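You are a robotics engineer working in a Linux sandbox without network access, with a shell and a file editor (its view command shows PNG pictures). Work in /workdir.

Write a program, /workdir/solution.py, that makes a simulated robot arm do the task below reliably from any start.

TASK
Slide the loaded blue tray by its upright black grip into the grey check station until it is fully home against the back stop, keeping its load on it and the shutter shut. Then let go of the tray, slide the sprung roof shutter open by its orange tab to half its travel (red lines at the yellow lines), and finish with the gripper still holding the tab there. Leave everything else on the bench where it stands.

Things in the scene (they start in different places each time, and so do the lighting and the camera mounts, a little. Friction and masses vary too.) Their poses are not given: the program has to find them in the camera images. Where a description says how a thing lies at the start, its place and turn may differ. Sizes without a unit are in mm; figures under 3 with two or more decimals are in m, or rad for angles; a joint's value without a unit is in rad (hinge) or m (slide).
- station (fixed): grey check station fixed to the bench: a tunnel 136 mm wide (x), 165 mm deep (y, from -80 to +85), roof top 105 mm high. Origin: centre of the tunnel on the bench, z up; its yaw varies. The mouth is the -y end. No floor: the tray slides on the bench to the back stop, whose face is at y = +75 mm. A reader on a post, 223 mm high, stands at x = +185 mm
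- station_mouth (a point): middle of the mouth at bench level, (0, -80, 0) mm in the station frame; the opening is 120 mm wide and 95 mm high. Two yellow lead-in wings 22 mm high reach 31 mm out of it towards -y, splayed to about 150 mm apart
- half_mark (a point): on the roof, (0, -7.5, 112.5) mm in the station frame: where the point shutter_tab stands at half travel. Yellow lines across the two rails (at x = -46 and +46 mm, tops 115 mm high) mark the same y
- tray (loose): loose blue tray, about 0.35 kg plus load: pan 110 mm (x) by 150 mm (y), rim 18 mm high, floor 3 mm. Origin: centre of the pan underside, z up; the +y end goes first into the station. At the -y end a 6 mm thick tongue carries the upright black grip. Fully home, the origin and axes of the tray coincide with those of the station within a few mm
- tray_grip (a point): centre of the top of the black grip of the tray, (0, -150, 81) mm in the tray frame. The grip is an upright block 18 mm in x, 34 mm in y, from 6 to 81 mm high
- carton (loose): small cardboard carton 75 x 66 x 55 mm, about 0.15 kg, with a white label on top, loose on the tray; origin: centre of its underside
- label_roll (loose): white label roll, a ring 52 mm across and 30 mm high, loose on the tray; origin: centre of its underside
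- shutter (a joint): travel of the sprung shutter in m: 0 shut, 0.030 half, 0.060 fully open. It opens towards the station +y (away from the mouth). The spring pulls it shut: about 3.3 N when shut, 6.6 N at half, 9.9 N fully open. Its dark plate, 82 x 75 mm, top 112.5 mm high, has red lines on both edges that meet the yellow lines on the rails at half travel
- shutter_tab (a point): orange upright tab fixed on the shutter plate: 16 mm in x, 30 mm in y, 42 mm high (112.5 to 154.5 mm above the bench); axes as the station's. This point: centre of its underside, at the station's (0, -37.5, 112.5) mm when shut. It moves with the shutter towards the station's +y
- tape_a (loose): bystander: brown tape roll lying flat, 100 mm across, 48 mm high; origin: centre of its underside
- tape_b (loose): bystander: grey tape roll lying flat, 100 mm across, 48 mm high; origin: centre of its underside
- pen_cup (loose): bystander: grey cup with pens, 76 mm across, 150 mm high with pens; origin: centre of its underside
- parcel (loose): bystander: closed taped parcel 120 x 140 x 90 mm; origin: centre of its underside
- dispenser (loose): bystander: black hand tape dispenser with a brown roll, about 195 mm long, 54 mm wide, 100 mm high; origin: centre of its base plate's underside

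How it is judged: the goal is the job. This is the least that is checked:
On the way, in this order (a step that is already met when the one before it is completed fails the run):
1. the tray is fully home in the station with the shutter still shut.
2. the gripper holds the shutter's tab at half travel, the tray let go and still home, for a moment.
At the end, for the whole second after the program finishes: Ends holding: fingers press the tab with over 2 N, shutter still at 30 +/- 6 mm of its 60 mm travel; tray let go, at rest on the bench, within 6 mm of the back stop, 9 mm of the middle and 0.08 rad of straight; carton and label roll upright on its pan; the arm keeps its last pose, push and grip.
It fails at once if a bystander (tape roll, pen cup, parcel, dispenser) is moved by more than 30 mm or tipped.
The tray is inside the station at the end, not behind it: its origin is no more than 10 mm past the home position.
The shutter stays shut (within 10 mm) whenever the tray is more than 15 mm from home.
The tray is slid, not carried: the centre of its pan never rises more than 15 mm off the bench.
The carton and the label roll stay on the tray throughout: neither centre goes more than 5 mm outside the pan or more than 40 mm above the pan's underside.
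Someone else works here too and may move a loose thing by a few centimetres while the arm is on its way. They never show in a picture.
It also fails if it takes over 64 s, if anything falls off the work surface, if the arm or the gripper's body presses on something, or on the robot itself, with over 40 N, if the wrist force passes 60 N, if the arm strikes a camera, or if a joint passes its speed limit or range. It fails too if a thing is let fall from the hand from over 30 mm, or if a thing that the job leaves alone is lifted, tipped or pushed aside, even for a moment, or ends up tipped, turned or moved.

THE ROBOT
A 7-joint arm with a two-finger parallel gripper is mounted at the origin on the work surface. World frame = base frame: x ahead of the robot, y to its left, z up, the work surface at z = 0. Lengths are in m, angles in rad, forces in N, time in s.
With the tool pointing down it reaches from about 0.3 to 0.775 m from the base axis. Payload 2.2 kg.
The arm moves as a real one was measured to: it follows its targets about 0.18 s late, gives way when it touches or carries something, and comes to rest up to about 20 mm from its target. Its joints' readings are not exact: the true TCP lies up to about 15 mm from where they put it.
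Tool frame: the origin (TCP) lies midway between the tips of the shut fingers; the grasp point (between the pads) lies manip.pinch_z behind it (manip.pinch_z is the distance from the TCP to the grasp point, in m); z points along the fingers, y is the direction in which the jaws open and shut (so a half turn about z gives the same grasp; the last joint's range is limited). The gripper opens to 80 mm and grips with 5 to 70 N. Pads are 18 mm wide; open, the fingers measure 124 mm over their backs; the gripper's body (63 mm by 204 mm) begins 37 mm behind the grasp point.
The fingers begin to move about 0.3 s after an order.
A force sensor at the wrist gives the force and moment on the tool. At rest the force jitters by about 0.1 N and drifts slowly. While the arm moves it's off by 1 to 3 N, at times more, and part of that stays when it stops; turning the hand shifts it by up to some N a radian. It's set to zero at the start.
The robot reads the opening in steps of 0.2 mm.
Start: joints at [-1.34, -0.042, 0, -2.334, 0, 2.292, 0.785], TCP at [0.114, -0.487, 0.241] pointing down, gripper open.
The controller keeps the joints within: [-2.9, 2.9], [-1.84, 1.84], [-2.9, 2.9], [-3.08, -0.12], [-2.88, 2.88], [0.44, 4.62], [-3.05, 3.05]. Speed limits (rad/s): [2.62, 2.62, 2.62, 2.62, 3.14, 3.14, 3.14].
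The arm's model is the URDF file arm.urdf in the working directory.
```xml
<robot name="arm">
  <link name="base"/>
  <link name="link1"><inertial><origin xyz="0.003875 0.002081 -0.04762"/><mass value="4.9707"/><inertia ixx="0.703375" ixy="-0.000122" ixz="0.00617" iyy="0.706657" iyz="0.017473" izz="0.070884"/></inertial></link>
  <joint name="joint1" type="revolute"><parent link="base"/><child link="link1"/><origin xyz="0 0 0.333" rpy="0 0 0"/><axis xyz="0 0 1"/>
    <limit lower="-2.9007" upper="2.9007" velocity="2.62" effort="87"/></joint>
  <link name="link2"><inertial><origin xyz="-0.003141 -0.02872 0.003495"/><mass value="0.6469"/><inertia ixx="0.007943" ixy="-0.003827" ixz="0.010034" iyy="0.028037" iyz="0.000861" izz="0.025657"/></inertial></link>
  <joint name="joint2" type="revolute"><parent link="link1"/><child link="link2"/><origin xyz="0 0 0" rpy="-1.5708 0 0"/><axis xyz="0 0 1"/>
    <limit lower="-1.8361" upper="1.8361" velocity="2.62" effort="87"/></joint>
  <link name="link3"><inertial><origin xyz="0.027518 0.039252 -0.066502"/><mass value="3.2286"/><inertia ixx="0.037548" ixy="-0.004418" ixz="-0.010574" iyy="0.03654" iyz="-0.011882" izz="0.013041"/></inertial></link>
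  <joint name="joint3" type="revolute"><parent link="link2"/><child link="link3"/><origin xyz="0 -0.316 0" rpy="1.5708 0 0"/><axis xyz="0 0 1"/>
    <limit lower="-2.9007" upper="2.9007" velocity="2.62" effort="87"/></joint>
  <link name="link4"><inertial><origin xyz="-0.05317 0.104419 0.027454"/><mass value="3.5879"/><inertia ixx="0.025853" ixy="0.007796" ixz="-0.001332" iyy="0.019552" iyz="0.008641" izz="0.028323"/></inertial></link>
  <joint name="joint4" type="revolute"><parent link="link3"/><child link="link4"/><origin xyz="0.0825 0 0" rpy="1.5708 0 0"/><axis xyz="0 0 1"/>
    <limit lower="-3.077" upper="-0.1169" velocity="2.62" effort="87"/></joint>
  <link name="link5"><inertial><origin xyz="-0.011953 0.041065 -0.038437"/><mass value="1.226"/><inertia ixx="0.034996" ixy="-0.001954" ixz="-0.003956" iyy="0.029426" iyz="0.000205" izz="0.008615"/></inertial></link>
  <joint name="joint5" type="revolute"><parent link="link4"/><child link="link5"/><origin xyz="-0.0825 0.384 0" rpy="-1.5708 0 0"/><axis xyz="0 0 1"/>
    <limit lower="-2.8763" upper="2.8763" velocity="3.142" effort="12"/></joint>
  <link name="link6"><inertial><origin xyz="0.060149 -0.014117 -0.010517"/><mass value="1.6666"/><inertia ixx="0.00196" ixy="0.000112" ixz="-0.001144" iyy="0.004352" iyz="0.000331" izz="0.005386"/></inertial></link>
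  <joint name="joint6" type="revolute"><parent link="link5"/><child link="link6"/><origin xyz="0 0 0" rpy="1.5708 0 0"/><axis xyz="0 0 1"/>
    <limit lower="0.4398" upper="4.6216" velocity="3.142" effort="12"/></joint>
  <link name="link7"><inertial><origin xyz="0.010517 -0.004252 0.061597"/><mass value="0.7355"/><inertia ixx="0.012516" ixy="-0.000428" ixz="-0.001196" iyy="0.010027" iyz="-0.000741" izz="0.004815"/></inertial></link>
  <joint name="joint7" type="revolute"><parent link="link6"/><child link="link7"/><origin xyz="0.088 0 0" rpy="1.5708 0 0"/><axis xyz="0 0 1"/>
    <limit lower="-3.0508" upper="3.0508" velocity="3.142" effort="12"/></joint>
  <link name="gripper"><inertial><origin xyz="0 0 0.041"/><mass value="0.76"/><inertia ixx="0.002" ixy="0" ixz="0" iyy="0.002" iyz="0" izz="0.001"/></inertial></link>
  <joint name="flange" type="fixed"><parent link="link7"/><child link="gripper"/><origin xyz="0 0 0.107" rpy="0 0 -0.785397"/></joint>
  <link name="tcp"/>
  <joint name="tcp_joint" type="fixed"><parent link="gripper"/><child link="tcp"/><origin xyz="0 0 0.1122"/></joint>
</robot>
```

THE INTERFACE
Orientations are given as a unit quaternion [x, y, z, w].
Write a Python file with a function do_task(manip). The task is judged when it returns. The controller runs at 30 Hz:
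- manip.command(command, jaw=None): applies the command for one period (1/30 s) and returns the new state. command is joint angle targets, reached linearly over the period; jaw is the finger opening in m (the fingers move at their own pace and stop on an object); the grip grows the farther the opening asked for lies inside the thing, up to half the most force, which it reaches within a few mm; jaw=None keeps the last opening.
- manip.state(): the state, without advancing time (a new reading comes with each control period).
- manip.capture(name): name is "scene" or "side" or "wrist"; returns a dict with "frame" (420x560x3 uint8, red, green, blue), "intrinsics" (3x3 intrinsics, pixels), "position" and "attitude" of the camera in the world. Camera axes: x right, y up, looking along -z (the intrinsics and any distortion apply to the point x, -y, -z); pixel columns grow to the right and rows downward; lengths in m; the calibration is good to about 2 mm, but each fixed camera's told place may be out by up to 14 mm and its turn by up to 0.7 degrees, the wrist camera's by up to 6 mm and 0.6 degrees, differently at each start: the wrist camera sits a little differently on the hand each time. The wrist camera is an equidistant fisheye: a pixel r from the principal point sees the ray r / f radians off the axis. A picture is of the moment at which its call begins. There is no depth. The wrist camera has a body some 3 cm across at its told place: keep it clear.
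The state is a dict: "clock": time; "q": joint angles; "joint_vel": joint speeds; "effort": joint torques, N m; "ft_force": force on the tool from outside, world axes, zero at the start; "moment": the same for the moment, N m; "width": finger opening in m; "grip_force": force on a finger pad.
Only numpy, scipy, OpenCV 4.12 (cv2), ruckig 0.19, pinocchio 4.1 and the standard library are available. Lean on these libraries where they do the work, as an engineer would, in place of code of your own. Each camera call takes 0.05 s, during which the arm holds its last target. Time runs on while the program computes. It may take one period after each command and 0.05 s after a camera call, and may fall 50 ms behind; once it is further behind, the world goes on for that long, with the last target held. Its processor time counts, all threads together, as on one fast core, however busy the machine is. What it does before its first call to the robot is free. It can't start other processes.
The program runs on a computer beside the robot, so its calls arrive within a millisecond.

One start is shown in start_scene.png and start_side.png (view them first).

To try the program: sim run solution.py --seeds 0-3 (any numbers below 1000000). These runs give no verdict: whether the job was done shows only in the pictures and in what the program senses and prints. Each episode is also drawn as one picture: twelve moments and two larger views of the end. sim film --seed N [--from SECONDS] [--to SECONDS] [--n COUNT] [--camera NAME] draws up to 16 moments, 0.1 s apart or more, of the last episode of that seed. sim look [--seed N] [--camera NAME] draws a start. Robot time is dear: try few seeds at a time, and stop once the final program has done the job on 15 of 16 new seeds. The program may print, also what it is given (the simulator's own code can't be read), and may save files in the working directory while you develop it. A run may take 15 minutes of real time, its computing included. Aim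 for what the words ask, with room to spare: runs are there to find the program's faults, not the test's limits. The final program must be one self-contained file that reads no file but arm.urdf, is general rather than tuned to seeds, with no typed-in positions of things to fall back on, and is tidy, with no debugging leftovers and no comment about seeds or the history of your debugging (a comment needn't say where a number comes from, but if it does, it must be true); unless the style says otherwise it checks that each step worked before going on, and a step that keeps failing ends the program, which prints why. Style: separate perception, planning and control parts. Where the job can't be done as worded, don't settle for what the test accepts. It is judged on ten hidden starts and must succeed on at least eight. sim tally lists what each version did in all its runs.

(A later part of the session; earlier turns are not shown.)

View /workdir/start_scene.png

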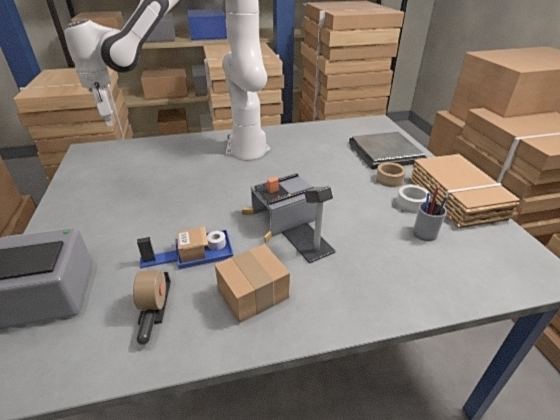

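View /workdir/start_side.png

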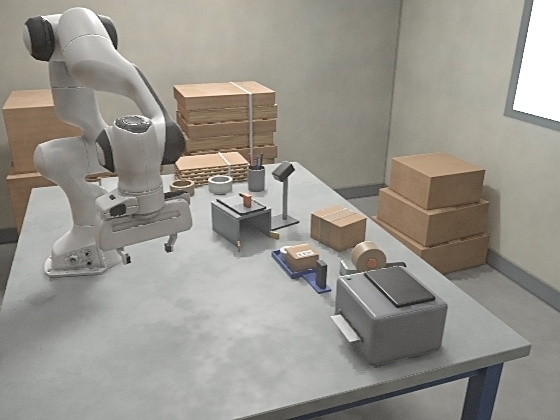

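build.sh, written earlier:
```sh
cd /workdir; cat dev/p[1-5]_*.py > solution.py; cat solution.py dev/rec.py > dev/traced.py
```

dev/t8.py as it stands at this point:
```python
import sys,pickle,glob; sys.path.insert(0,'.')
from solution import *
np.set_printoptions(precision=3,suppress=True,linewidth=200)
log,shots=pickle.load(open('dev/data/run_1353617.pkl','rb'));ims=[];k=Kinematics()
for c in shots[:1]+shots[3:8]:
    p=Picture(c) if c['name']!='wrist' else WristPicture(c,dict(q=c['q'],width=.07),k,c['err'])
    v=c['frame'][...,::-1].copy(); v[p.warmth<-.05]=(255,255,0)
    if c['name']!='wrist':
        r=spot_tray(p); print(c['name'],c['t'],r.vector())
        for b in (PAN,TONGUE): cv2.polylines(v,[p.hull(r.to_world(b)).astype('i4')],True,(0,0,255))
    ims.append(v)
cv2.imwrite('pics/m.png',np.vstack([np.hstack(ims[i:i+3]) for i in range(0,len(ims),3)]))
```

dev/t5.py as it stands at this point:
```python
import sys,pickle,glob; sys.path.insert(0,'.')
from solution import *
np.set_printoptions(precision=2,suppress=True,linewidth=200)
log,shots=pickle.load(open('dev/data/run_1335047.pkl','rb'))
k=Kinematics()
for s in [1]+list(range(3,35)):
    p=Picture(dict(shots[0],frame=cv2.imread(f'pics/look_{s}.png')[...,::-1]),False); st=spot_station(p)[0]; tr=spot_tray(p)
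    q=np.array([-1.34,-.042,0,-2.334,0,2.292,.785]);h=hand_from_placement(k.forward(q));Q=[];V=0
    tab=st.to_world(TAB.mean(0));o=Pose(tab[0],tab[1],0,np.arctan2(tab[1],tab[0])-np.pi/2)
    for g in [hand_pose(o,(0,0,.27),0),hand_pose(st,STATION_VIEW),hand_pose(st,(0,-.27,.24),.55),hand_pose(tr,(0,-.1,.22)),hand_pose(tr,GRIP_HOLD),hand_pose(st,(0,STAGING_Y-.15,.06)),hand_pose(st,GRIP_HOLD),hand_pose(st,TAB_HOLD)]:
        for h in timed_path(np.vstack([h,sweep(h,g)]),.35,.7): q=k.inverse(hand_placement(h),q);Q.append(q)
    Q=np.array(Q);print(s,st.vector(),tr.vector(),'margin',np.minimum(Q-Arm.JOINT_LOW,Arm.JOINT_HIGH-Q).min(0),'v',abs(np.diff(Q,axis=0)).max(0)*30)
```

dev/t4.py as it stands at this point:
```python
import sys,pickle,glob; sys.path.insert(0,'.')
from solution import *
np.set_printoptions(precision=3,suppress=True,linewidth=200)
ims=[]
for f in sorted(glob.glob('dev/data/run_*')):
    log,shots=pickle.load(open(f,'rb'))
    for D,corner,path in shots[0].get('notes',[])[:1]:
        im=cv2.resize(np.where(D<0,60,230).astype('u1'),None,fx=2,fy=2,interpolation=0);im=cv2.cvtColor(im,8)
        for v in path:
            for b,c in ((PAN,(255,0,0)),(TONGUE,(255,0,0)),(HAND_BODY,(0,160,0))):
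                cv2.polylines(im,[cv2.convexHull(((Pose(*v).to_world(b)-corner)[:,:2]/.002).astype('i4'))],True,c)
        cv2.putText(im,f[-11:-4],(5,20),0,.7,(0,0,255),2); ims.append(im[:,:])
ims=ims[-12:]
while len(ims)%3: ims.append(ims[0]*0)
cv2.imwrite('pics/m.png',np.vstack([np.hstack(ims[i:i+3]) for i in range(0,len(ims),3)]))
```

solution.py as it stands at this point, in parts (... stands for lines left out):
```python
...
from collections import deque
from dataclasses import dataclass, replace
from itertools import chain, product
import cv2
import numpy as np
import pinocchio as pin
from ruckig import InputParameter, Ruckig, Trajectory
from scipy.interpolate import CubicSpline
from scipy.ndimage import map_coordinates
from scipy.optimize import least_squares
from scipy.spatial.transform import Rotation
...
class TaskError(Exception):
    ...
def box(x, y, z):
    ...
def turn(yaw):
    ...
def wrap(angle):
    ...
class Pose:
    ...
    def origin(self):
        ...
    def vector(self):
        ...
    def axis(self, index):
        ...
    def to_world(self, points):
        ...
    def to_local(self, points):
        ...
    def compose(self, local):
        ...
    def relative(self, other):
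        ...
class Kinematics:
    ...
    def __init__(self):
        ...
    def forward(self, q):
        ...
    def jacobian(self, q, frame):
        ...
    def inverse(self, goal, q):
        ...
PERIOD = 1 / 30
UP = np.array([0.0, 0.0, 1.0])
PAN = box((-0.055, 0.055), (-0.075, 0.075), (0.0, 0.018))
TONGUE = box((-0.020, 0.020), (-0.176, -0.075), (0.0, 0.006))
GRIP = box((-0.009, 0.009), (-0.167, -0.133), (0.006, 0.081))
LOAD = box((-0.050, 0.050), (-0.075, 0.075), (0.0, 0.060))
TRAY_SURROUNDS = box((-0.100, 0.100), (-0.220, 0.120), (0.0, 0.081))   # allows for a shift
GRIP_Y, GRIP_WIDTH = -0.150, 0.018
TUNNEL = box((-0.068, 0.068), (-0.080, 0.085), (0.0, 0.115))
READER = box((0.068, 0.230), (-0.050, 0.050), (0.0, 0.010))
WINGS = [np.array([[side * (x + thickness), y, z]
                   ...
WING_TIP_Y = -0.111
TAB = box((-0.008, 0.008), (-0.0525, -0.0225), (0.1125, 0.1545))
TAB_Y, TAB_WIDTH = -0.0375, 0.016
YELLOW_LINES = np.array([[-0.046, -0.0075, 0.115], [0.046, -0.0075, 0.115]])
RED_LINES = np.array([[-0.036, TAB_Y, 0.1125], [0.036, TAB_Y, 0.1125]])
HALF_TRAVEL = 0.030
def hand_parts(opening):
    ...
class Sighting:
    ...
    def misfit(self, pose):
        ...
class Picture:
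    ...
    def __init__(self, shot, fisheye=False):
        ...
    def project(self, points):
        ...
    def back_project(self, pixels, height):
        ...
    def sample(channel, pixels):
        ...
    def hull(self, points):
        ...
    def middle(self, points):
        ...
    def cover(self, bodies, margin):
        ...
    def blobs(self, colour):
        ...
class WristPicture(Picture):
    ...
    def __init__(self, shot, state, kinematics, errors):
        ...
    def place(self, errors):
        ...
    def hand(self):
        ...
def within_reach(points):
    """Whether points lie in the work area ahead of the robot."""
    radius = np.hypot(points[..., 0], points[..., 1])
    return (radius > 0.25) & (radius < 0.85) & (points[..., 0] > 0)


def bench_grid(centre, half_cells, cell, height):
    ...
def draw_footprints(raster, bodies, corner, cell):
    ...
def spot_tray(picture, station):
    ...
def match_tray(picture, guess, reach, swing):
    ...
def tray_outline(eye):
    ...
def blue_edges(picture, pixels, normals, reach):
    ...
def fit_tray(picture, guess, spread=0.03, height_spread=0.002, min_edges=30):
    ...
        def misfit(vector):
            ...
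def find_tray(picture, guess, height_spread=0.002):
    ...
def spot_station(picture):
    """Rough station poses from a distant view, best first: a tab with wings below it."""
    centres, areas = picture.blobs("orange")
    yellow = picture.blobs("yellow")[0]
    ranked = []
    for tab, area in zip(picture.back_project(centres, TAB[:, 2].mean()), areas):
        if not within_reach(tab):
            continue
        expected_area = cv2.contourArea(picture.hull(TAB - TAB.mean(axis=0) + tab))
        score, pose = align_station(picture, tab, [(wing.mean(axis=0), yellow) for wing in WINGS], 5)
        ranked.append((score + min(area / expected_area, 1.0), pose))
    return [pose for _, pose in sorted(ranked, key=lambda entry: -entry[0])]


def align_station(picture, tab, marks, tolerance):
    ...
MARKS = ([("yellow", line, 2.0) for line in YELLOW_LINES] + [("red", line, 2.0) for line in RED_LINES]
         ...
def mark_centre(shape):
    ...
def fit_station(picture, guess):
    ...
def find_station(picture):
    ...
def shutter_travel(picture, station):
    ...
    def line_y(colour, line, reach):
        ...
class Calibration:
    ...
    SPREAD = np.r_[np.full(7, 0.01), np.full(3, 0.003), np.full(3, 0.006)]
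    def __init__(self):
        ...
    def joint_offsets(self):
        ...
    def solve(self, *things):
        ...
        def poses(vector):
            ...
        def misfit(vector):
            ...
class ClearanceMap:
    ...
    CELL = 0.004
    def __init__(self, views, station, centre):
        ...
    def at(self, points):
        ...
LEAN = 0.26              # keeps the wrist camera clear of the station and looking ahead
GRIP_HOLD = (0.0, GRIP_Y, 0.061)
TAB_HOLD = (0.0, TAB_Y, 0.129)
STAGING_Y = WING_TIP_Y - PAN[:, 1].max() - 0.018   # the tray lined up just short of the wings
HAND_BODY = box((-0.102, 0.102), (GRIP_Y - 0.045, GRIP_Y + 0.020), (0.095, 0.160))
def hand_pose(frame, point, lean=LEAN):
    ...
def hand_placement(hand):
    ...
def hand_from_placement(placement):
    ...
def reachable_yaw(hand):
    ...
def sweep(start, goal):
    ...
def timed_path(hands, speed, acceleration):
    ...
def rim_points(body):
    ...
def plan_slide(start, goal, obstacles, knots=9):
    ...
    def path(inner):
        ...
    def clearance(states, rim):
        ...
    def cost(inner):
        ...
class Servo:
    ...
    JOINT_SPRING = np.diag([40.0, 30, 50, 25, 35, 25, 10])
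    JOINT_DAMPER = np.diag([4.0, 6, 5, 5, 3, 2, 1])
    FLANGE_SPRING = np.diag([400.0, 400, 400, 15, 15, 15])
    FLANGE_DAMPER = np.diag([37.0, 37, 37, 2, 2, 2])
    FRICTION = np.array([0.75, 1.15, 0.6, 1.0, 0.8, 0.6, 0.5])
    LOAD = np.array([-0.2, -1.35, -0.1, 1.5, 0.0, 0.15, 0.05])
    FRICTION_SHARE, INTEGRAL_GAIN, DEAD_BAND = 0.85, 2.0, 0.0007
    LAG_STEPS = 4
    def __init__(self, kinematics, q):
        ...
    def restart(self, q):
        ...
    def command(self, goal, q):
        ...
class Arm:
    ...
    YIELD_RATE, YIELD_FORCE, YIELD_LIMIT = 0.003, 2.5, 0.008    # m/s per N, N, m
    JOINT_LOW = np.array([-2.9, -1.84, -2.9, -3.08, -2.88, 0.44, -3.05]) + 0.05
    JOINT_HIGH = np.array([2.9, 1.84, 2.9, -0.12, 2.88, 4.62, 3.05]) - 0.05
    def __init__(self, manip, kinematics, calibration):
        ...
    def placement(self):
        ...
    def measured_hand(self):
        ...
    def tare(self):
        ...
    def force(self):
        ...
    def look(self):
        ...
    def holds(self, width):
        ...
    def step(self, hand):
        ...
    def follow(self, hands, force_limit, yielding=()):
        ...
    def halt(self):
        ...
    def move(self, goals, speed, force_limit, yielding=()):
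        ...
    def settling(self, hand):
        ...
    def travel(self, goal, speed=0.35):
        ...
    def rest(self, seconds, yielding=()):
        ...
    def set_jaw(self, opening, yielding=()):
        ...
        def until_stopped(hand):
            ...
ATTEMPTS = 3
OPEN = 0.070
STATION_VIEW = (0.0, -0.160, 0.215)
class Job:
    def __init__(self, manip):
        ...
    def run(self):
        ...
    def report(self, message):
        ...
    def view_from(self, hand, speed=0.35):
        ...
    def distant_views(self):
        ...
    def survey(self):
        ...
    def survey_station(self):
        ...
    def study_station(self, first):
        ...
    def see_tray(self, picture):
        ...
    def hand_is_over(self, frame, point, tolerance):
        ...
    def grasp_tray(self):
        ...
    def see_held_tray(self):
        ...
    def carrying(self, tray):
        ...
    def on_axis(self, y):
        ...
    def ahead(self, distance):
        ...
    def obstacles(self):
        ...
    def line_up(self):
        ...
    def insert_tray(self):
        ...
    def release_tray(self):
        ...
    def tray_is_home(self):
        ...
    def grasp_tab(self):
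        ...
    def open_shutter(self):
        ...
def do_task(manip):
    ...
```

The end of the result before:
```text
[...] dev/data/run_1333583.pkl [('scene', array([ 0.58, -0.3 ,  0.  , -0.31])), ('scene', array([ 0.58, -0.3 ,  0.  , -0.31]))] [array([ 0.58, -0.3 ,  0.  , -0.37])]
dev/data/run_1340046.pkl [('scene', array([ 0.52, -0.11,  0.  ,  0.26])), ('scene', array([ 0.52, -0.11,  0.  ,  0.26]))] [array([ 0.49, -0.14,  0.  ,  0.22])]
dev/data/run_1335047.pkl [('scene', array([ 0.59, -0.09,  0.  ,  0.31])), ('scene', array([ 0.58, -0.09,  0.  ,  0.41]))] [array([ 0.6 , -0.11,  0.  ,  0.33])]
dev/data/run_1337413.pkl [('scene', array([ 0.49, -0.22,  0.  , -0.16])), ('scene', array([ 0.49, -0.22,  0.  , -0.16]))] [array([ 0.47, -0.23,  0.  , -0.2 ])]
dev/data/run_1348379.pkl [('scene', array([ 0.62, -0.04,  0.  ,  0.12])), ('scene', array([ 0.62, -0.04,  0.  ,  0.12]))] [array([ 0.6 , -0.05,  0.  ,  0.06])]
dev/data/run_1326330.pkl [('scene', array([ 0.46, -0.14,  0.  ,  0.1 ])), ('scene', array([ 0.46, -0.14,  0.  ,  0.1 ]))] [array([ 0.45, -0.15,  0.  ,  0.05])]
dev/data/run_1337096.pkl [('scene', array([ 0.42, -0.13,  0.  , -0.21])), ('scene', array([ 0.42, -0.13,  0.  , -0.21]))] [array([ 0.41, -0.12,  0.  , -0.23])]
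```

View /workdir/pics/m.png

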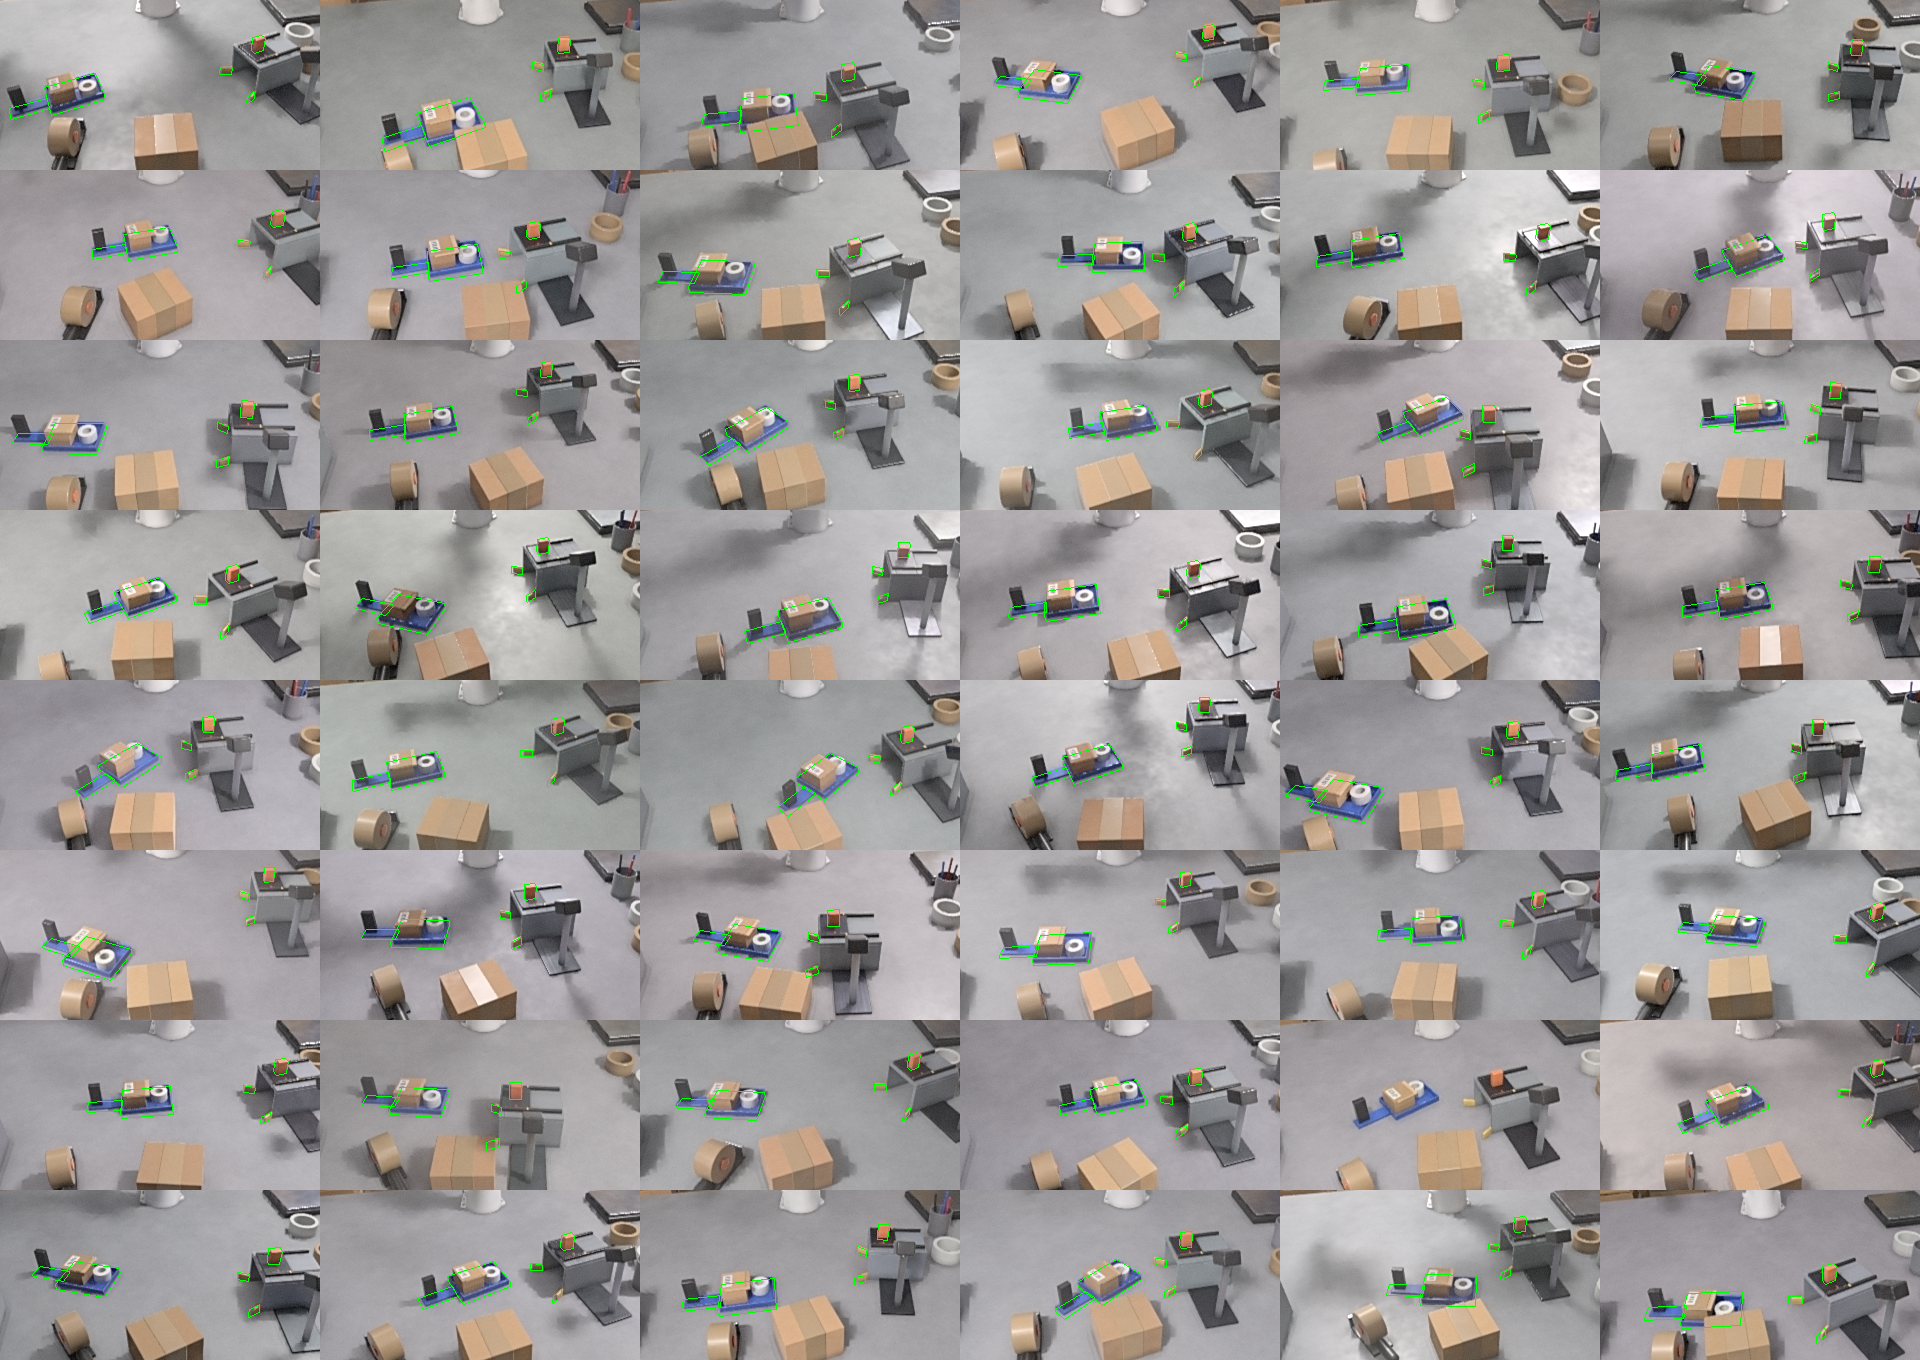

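```bash
cd /workdir; python3 - <<'E'
p=open('dev/p2_perc.py').read()
p=p.replace('''best first: a tab with wings below it."""''','''best first: a tab on a grey roof, with wings."""''')
p=p.replace('''        ranked.append((score + min(area / expected_area, 1.0), pose))
''','''        roof = picture.project(pose.to_world(TUNNEL[1::2] * [0.7, 0.7, 1]))
        grey = np.mean(np.abs(picture.sample(picture.warmth, roof)) < 0.07)
        ranked.append((grey * (score + min(area / expected_area, 1.0)), pose))
''').replace("for _, pose in sorted(ranked, key=lambda entry: -entry[0])]","for score, pose in sorted(ranked, key=lambda entry: -entry[0]) if score > 0.5]")
p=p.replace("(radius < 0.85)","(radius < 0.78)")
open('dev/p2_perc.py','w').write(p)
E
sh dev/build.sh; cat solution.py dev/fault_tail.py > dev/fault.py
python3 - <<'E'
import sys,pickle,glob; sys.path.insert(0,'.')
from solution import *
np.set_printoptions(precision=2,suppress=True,linewidth=200)
shots=pickle.load(open('dev/data/run_1353617.pkl','rb'))[1];R=[]
for s in [1]+list(range(3,83)):
    p=Picture(dict(shots[0],frame=cv2.imread(f'pics/look_{s}.png')[...,::-1])); c=spot_station(p); tr=spot_tray(p,c[0]); R.append(np.r_[c[0].vector(),tr.vector(),len(c)])
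R=np.array(R);print(R.min(0),R.max(0),(R[:,-1]>1).sum())
for f in glob.glob('dev/data/run_*'):
    sh=pickle.load(open(f,'rb'))[1]
    print(sh[-1]['station'],[[x.vector() for x in spot_station(Picture(c))] for c in sh if c['name']=='side' and c['t']<18])
E
sim run dev/fault.py --seeds 16; sim run dev/traced.py --seeds 36,82,42; python3 dev/t4.py
```

View /workdir/pics/m.png

```text
[ 0.37  0.04  0.   -0.38  0.42 -0.34  0.   -0.64  1.  ] [ 0.71  0.32  0.    0.26  0.65 -0.    0.    0.63  2.  ] 4
[ 0.42  0.29 -0.   -0.  ] []
[ 0.58  0.14  0.   -0.1 ] [[array([ 0.57,  0.12, -0.  , -0.1 ])], [array([ 0.57,  0.12, -0.  , -0.1 ])]]
[ 0.54  0.23 -0.   -0.31] []
[ 0.52  0.16  0.   -0.04] []
[ 0.45  0.13 -0.   -0.27] []
[0.46 0.19 0.   0.08] []
[ 0.58  0.09 -0.    0.11] []
[ 0.59  0.26 -0.   -0.11] []
[ 0.38  0.28 -0.    0.07] []
[ 0.57  0.15 -0.   -0.14] []
seed 16: ran (45.3 s)
  peaks (forces smoothed over 0.04 s; joint_speed as a share of its limit): {'wrist_N': 15.26, 'joint_speed': 0.61}
  printed:
       hold [   0.2 -149.3   61.4    0.7] tray@st [ -56.6 -310.6   -0.4  626.7]
     12.7 s: sliding the tray to the mouth, 28 mm clear of other things
       hold [   0.1 -149.5   61.2   -1.8] tray@st [  -0.6 -204.    -0.4   -0.4]
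     18.7 s: the tray stuck 182 mm short of home
       hold [   0.2 -149.5   61.4    0.2] tray@st [  28.4 -204.    -0.5    6.4]
     21.2 s: sliding the tray to the mouth, 17 mm clear of other things
       hold [   0.1 -149.4   61.3    1.5] tray@st [   0.7 -204.    -0.4   -4.8]
     30.0 s: the tray met the back stop +0.7 mm from where expected
     32.8 s: the tray lies +0.8 mm across, -0.0 mm along and -0.003 rad from home
     43.9 s: holding the shutter at 30.2 mm
       cal [ -0.    6.    5.5  -3.8  20.8 -13.1  -4.4   0.7  -4.6   2.9   2.2   1.   -1.4] 3
       dev/data/run_1353617.pkl
seed 16 drawn, picture: /workdir/pics/film_14_16.png
1 run
seed 36: ran (36.88 s, 0.06 s of it while the program computed)
  peaks (forces smoothed over 0.04 s; joint_speed as a share of its limit): {'wrist_N': 9.33, 'joint_speed': 0.65}
  printed:
       hold [  -0.2 -147.9   62.2   -1.2] tray@st [ 149.9 -384.8   -2.   214.1]
     13.9 s: sliding the tray to the mouth, 27 mm clear of other things
       hold [  -0.6 -148.4   61.6    0.4] tray@st [  -0.1 -203.3   -1.6   -2.9]
     24.5 s: the tray met the back stop -1.0 mm from where expected
     27.4 s: the tray lies +0.3 mm across, +1.4 mm along and +0.000 rad from home
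     35.4 s: holding the shutter at 30.7 mm
       cal [ -0.    8.   -6.3  -1.3  20.3 -10.4  -0.8  -1.8   0.   -0.8  -1.3   2.3   1. ] 3
       dev/data/run_1332551.pkl
seed 82: ran (16.49 s, 0.21 s of it while the program computed)
  peaks (forces smoothed over 0.04 s; joint_speed as a share of its limit): {'wrist_N': 1.72, 'joint_speed': 0.55}
  printed:
       hold [   0.8 -148.5   62.3    3.1] tray@st [-148.  -320.3   -0.3 -531. ]
     15.0 s: sliding the tray to the mouth, -52 mm clear of other things
     15.0 s: stopped: there is no clear way to the station
       cal [ -0.    4.6  10.4  -7.8  19.4 -13.9  -1.3   1.3  -1.    2.9  -0.2  -1.7  -1.5] 3
       dev/data/run_1355642.pkl
seed 42: ran (35.82 s, 0.07 s of it while the program computed)
  peaks (forces smoothed over 0.04 s; joint_speed as a share of its limit): {'wrist_N': 8.97, 'joint_speed': 0.57}
  printed:
       hold [  -0.3 -148.7   61.9   -2.5] tray@st [ -94.4 -237.8   -0.4  -42. ]
     14.4 s: sliding the tray to the mouth, 23 mm clear of other things
       hold [  -0.3 -148.8   61.9   -4. ] tray@st [   0.5 -204.    -0.1    1.8]
     23.6 s: the tray met the back stop +0.8 mm from where expected
     26.4 s: the tray lies +0.6 mm across, +0.5 mm along and -0.003 rad from home
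     34.4 s: holding the shutter at 31.1 mm
       cal [-0.   2.9 11.3 -8.5 17.3 -8.7 -0.1  2.5 -1.5  1.6 -1.9  1.6 -0.2] 3
       dev/data/run_1336959.pkl
seed 36 drawn, picture: /workdir/pics/film_17_36.png
seed 42 drawn, picture: /workdir/pics/film_17_42.png
seed 82 drawn, picture: /workdir/pics/film_17_82.png
3 run
```

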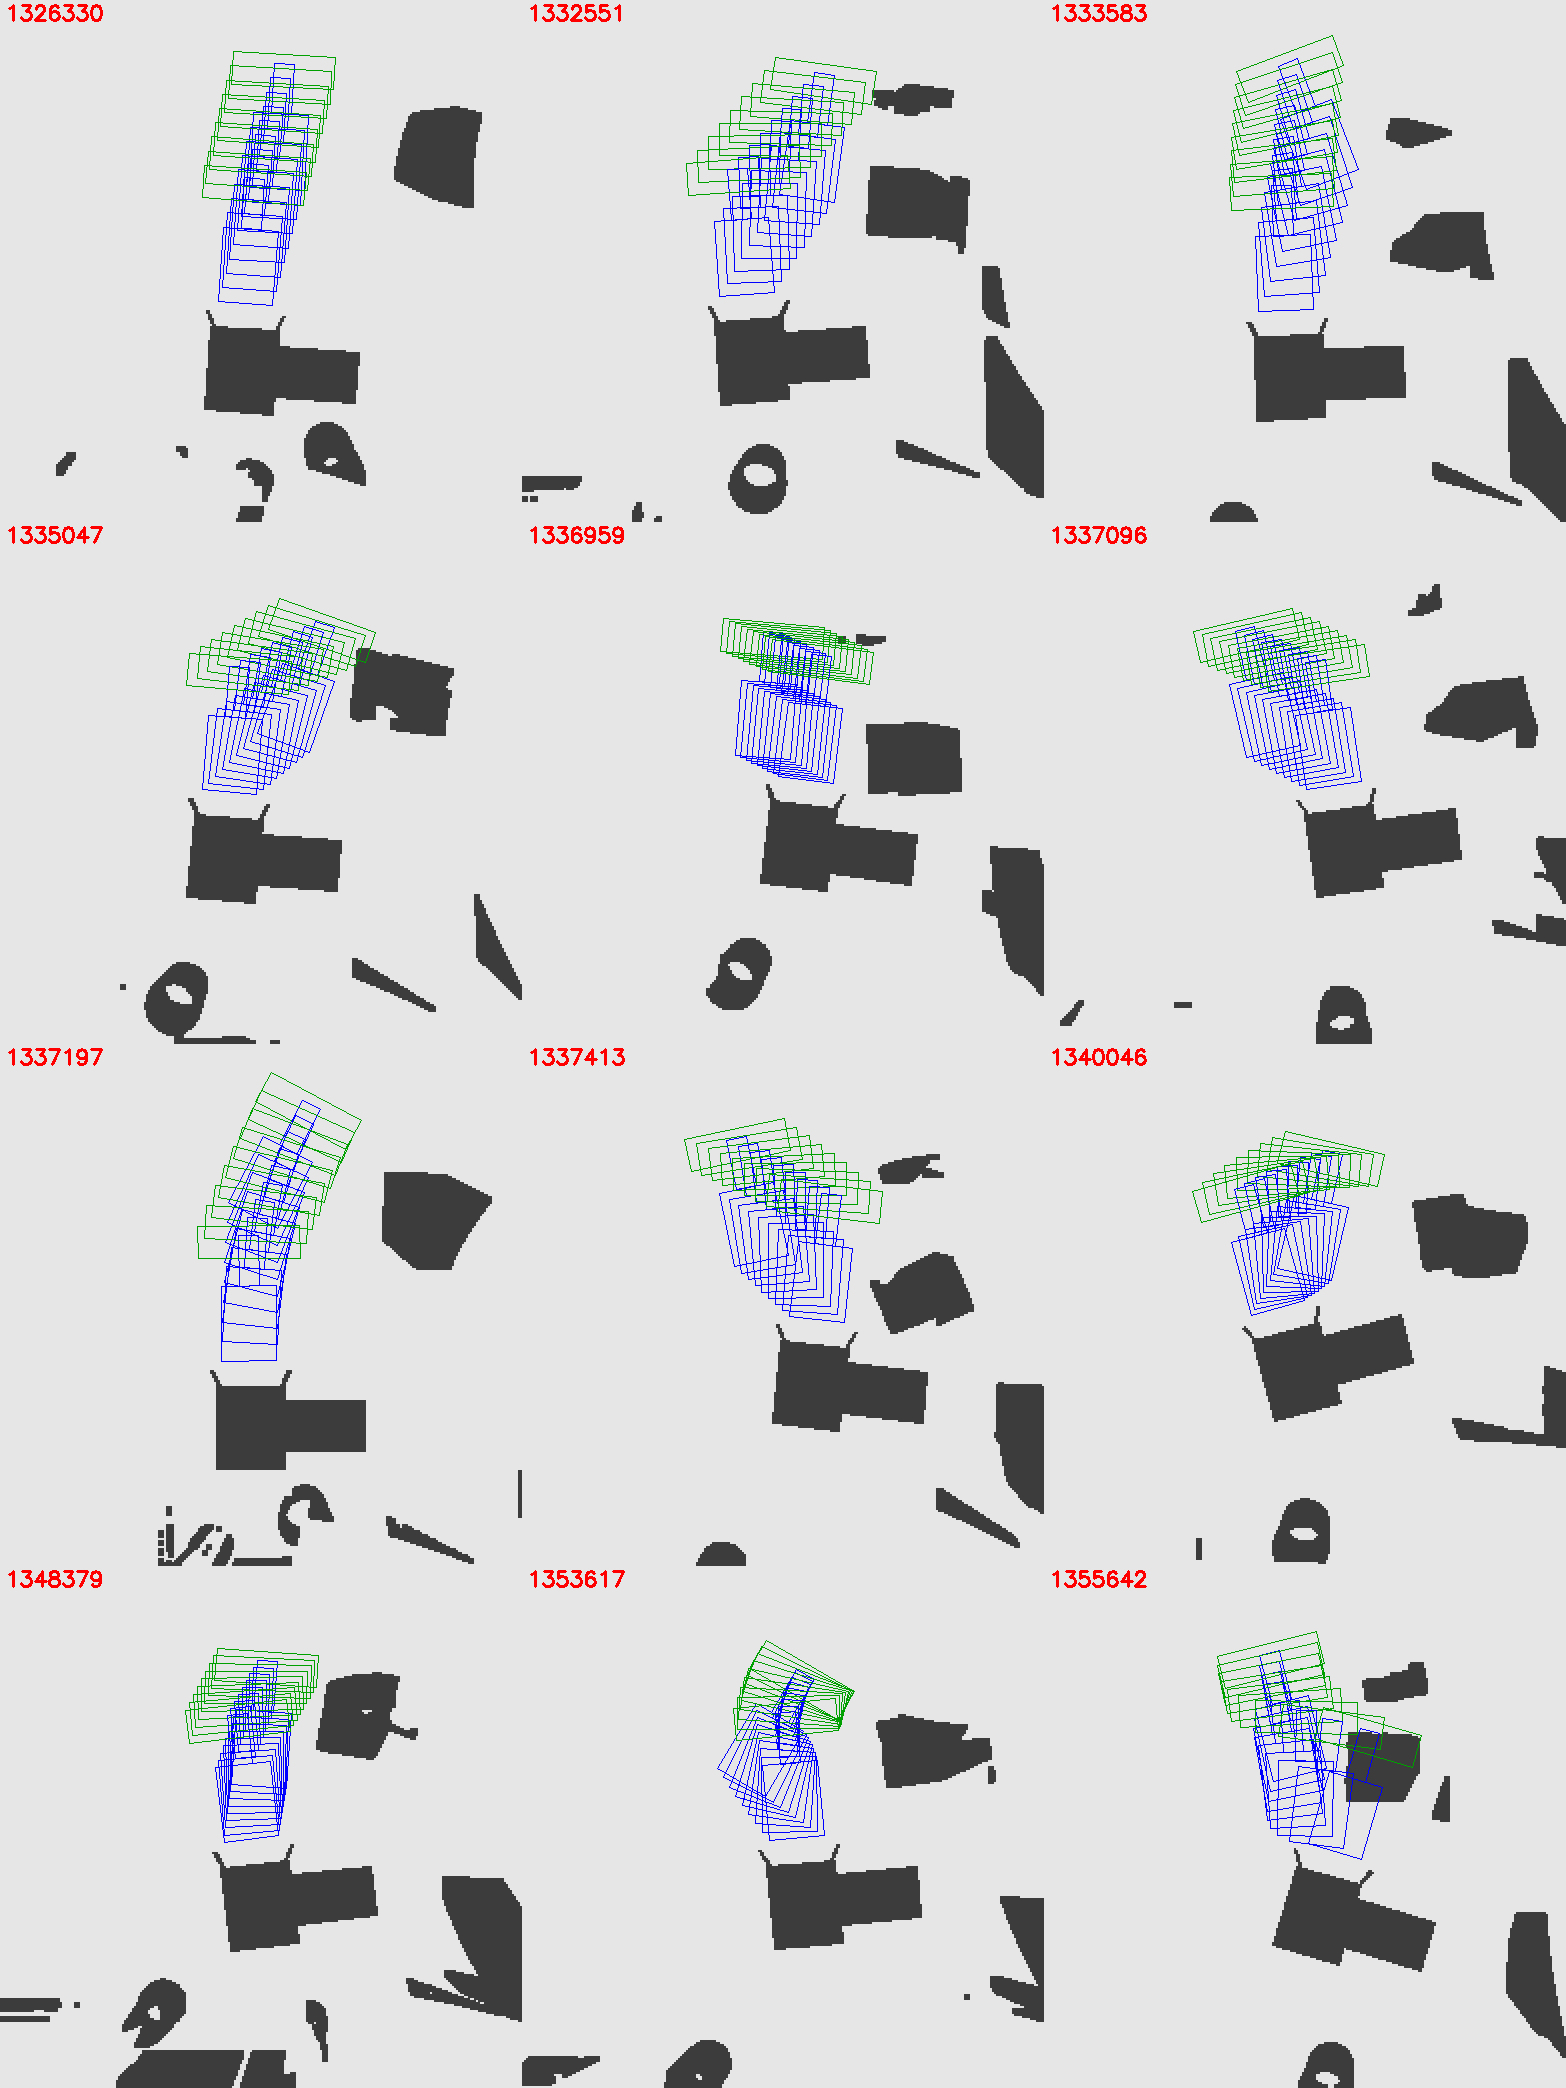

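```bash
cd /workdir; cat > dev/t10.py <<'E'
import sys,pickle,glob; sys.path.insert(0,'.')
from solution import *
k=Kinematics();ims=[]
for n in sys.argv[1:]:
    log,shots=pickle.load(open(f'dev/data/run_{n}.pkl','rb'))
    D,corner,path=shots[0]['notes'][0]
    cs,_=cv2.findContours((D<0).astype('u1'),cv2.RETR_LIST,cv2.CHAIN_APPROX_NONE)
    P=np.vstack(cs)[:,0]*.004+corner[:2];P=np.c_[P,np.zeros(len(P))]
    for c in [c for c in shots if c['name']=='wrist'][:5]+shots[:1]:
        p=WristPicture(c,dict(q=c['q'],width=.07),k,shots[-1]['err']) if c['name']=='wrist' else Picture(c)
        v=c['frame'][...,::-1].copy()
        for u in p.project(P): cv2.circle(v,tuple(np.round(u).astype(int).tolist()),1,(0,255,0),-1)
        ims.append(v)
cv2.imwrite('pics/m.png',np.vstack([np.hstack(ims[i:i+3]) for i in range(0,len(ims),3)]))
E
python3 dev/t10.py 1355642 1336959
```

View /workdir/pics/m.png

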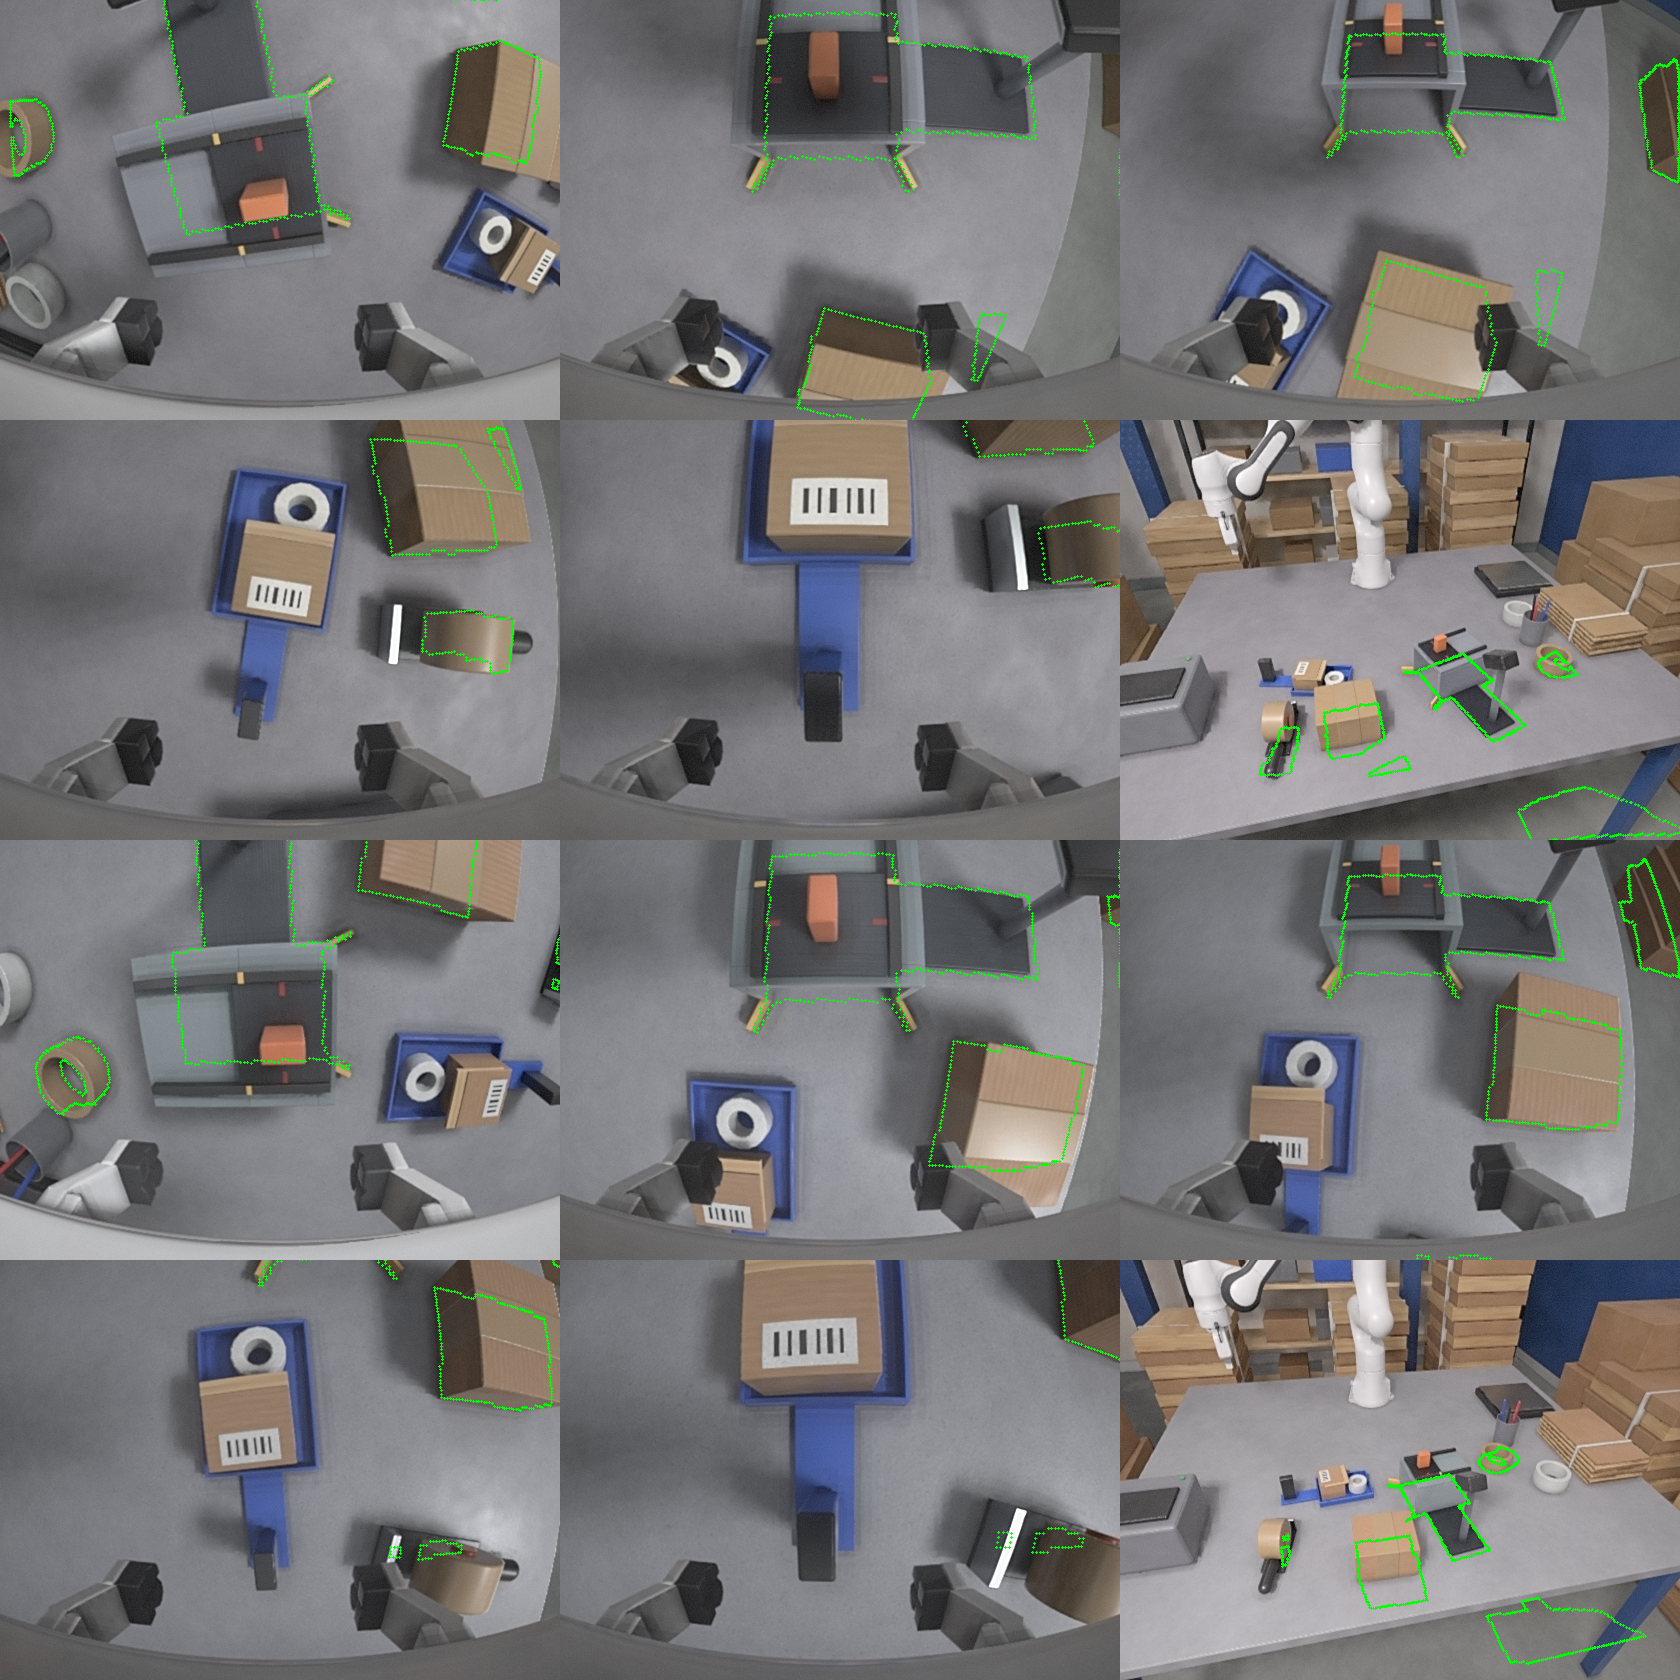

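```bash
cd /workdir; cat > dev/t11.py <<'E'
import sys,pickle,glob; sys.path.insert(0,'.')
from solution import *
k=Kinematics();ims=[]
def things(p):
    g=cv2.GaussianBlur(np.log(p.shade+.1),(0,0),.8)
    slope=np.hypot(*np.gradient(g))
    edge=slope>.055
    solid=cv2.morphologyEx((edge|(p.warmth>.05)|(p.shade<.33)).astype('u1'),cv2.MORPH_CLOSE,cv2.getStructuringElement(cv2.MORPH_ELLIPSE,(25,25)))>0
    doubt=edge|(p.shade<.6)|(p.shade>1.5)|(p.warmth>.05)
    return solid,edge
for f in sorted(glob.glob('dev/data/run_*')):
    log,shots=pickle.load(open(f,'rb'))
    c=[c for c in shots if c['name']=='wrist'][3]
    p=Picture(c,True); v=c['frame'][...,::-1].copy(); s,e=things(p)
    v[s,1]=v[s,1]//2+100; v[e]=(0,0,255); ims.append(v[:,140:])
ims=ims[:12]
cv2.imwrite('pics/m.png',np.vstack([np.hstack(ims[i:i+4]) for i in range(0,len(ims),4)]))
ims=[]
for n in ('1336959','1332551'):
    log,shots=pickle.load(open(f'dev/data/run_{n}.pkl','rb'))
    S=[c for c in shots if c['name']=='scene'];a,b=S[0]['frame'],S[-1]['frame']
    ims.append(cv2.resize(np.dstack([cv2.cvtColor(x,7) for x in (a,a,b)])[140:360,60:500],None,fx=2,fy=2))
cv2.imwrite('pics/m2.png',np.hstack(ims))
E
python3 dev/t11.py
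```

View /workdir/pics/m.png

View /workdir/pics/m2.png

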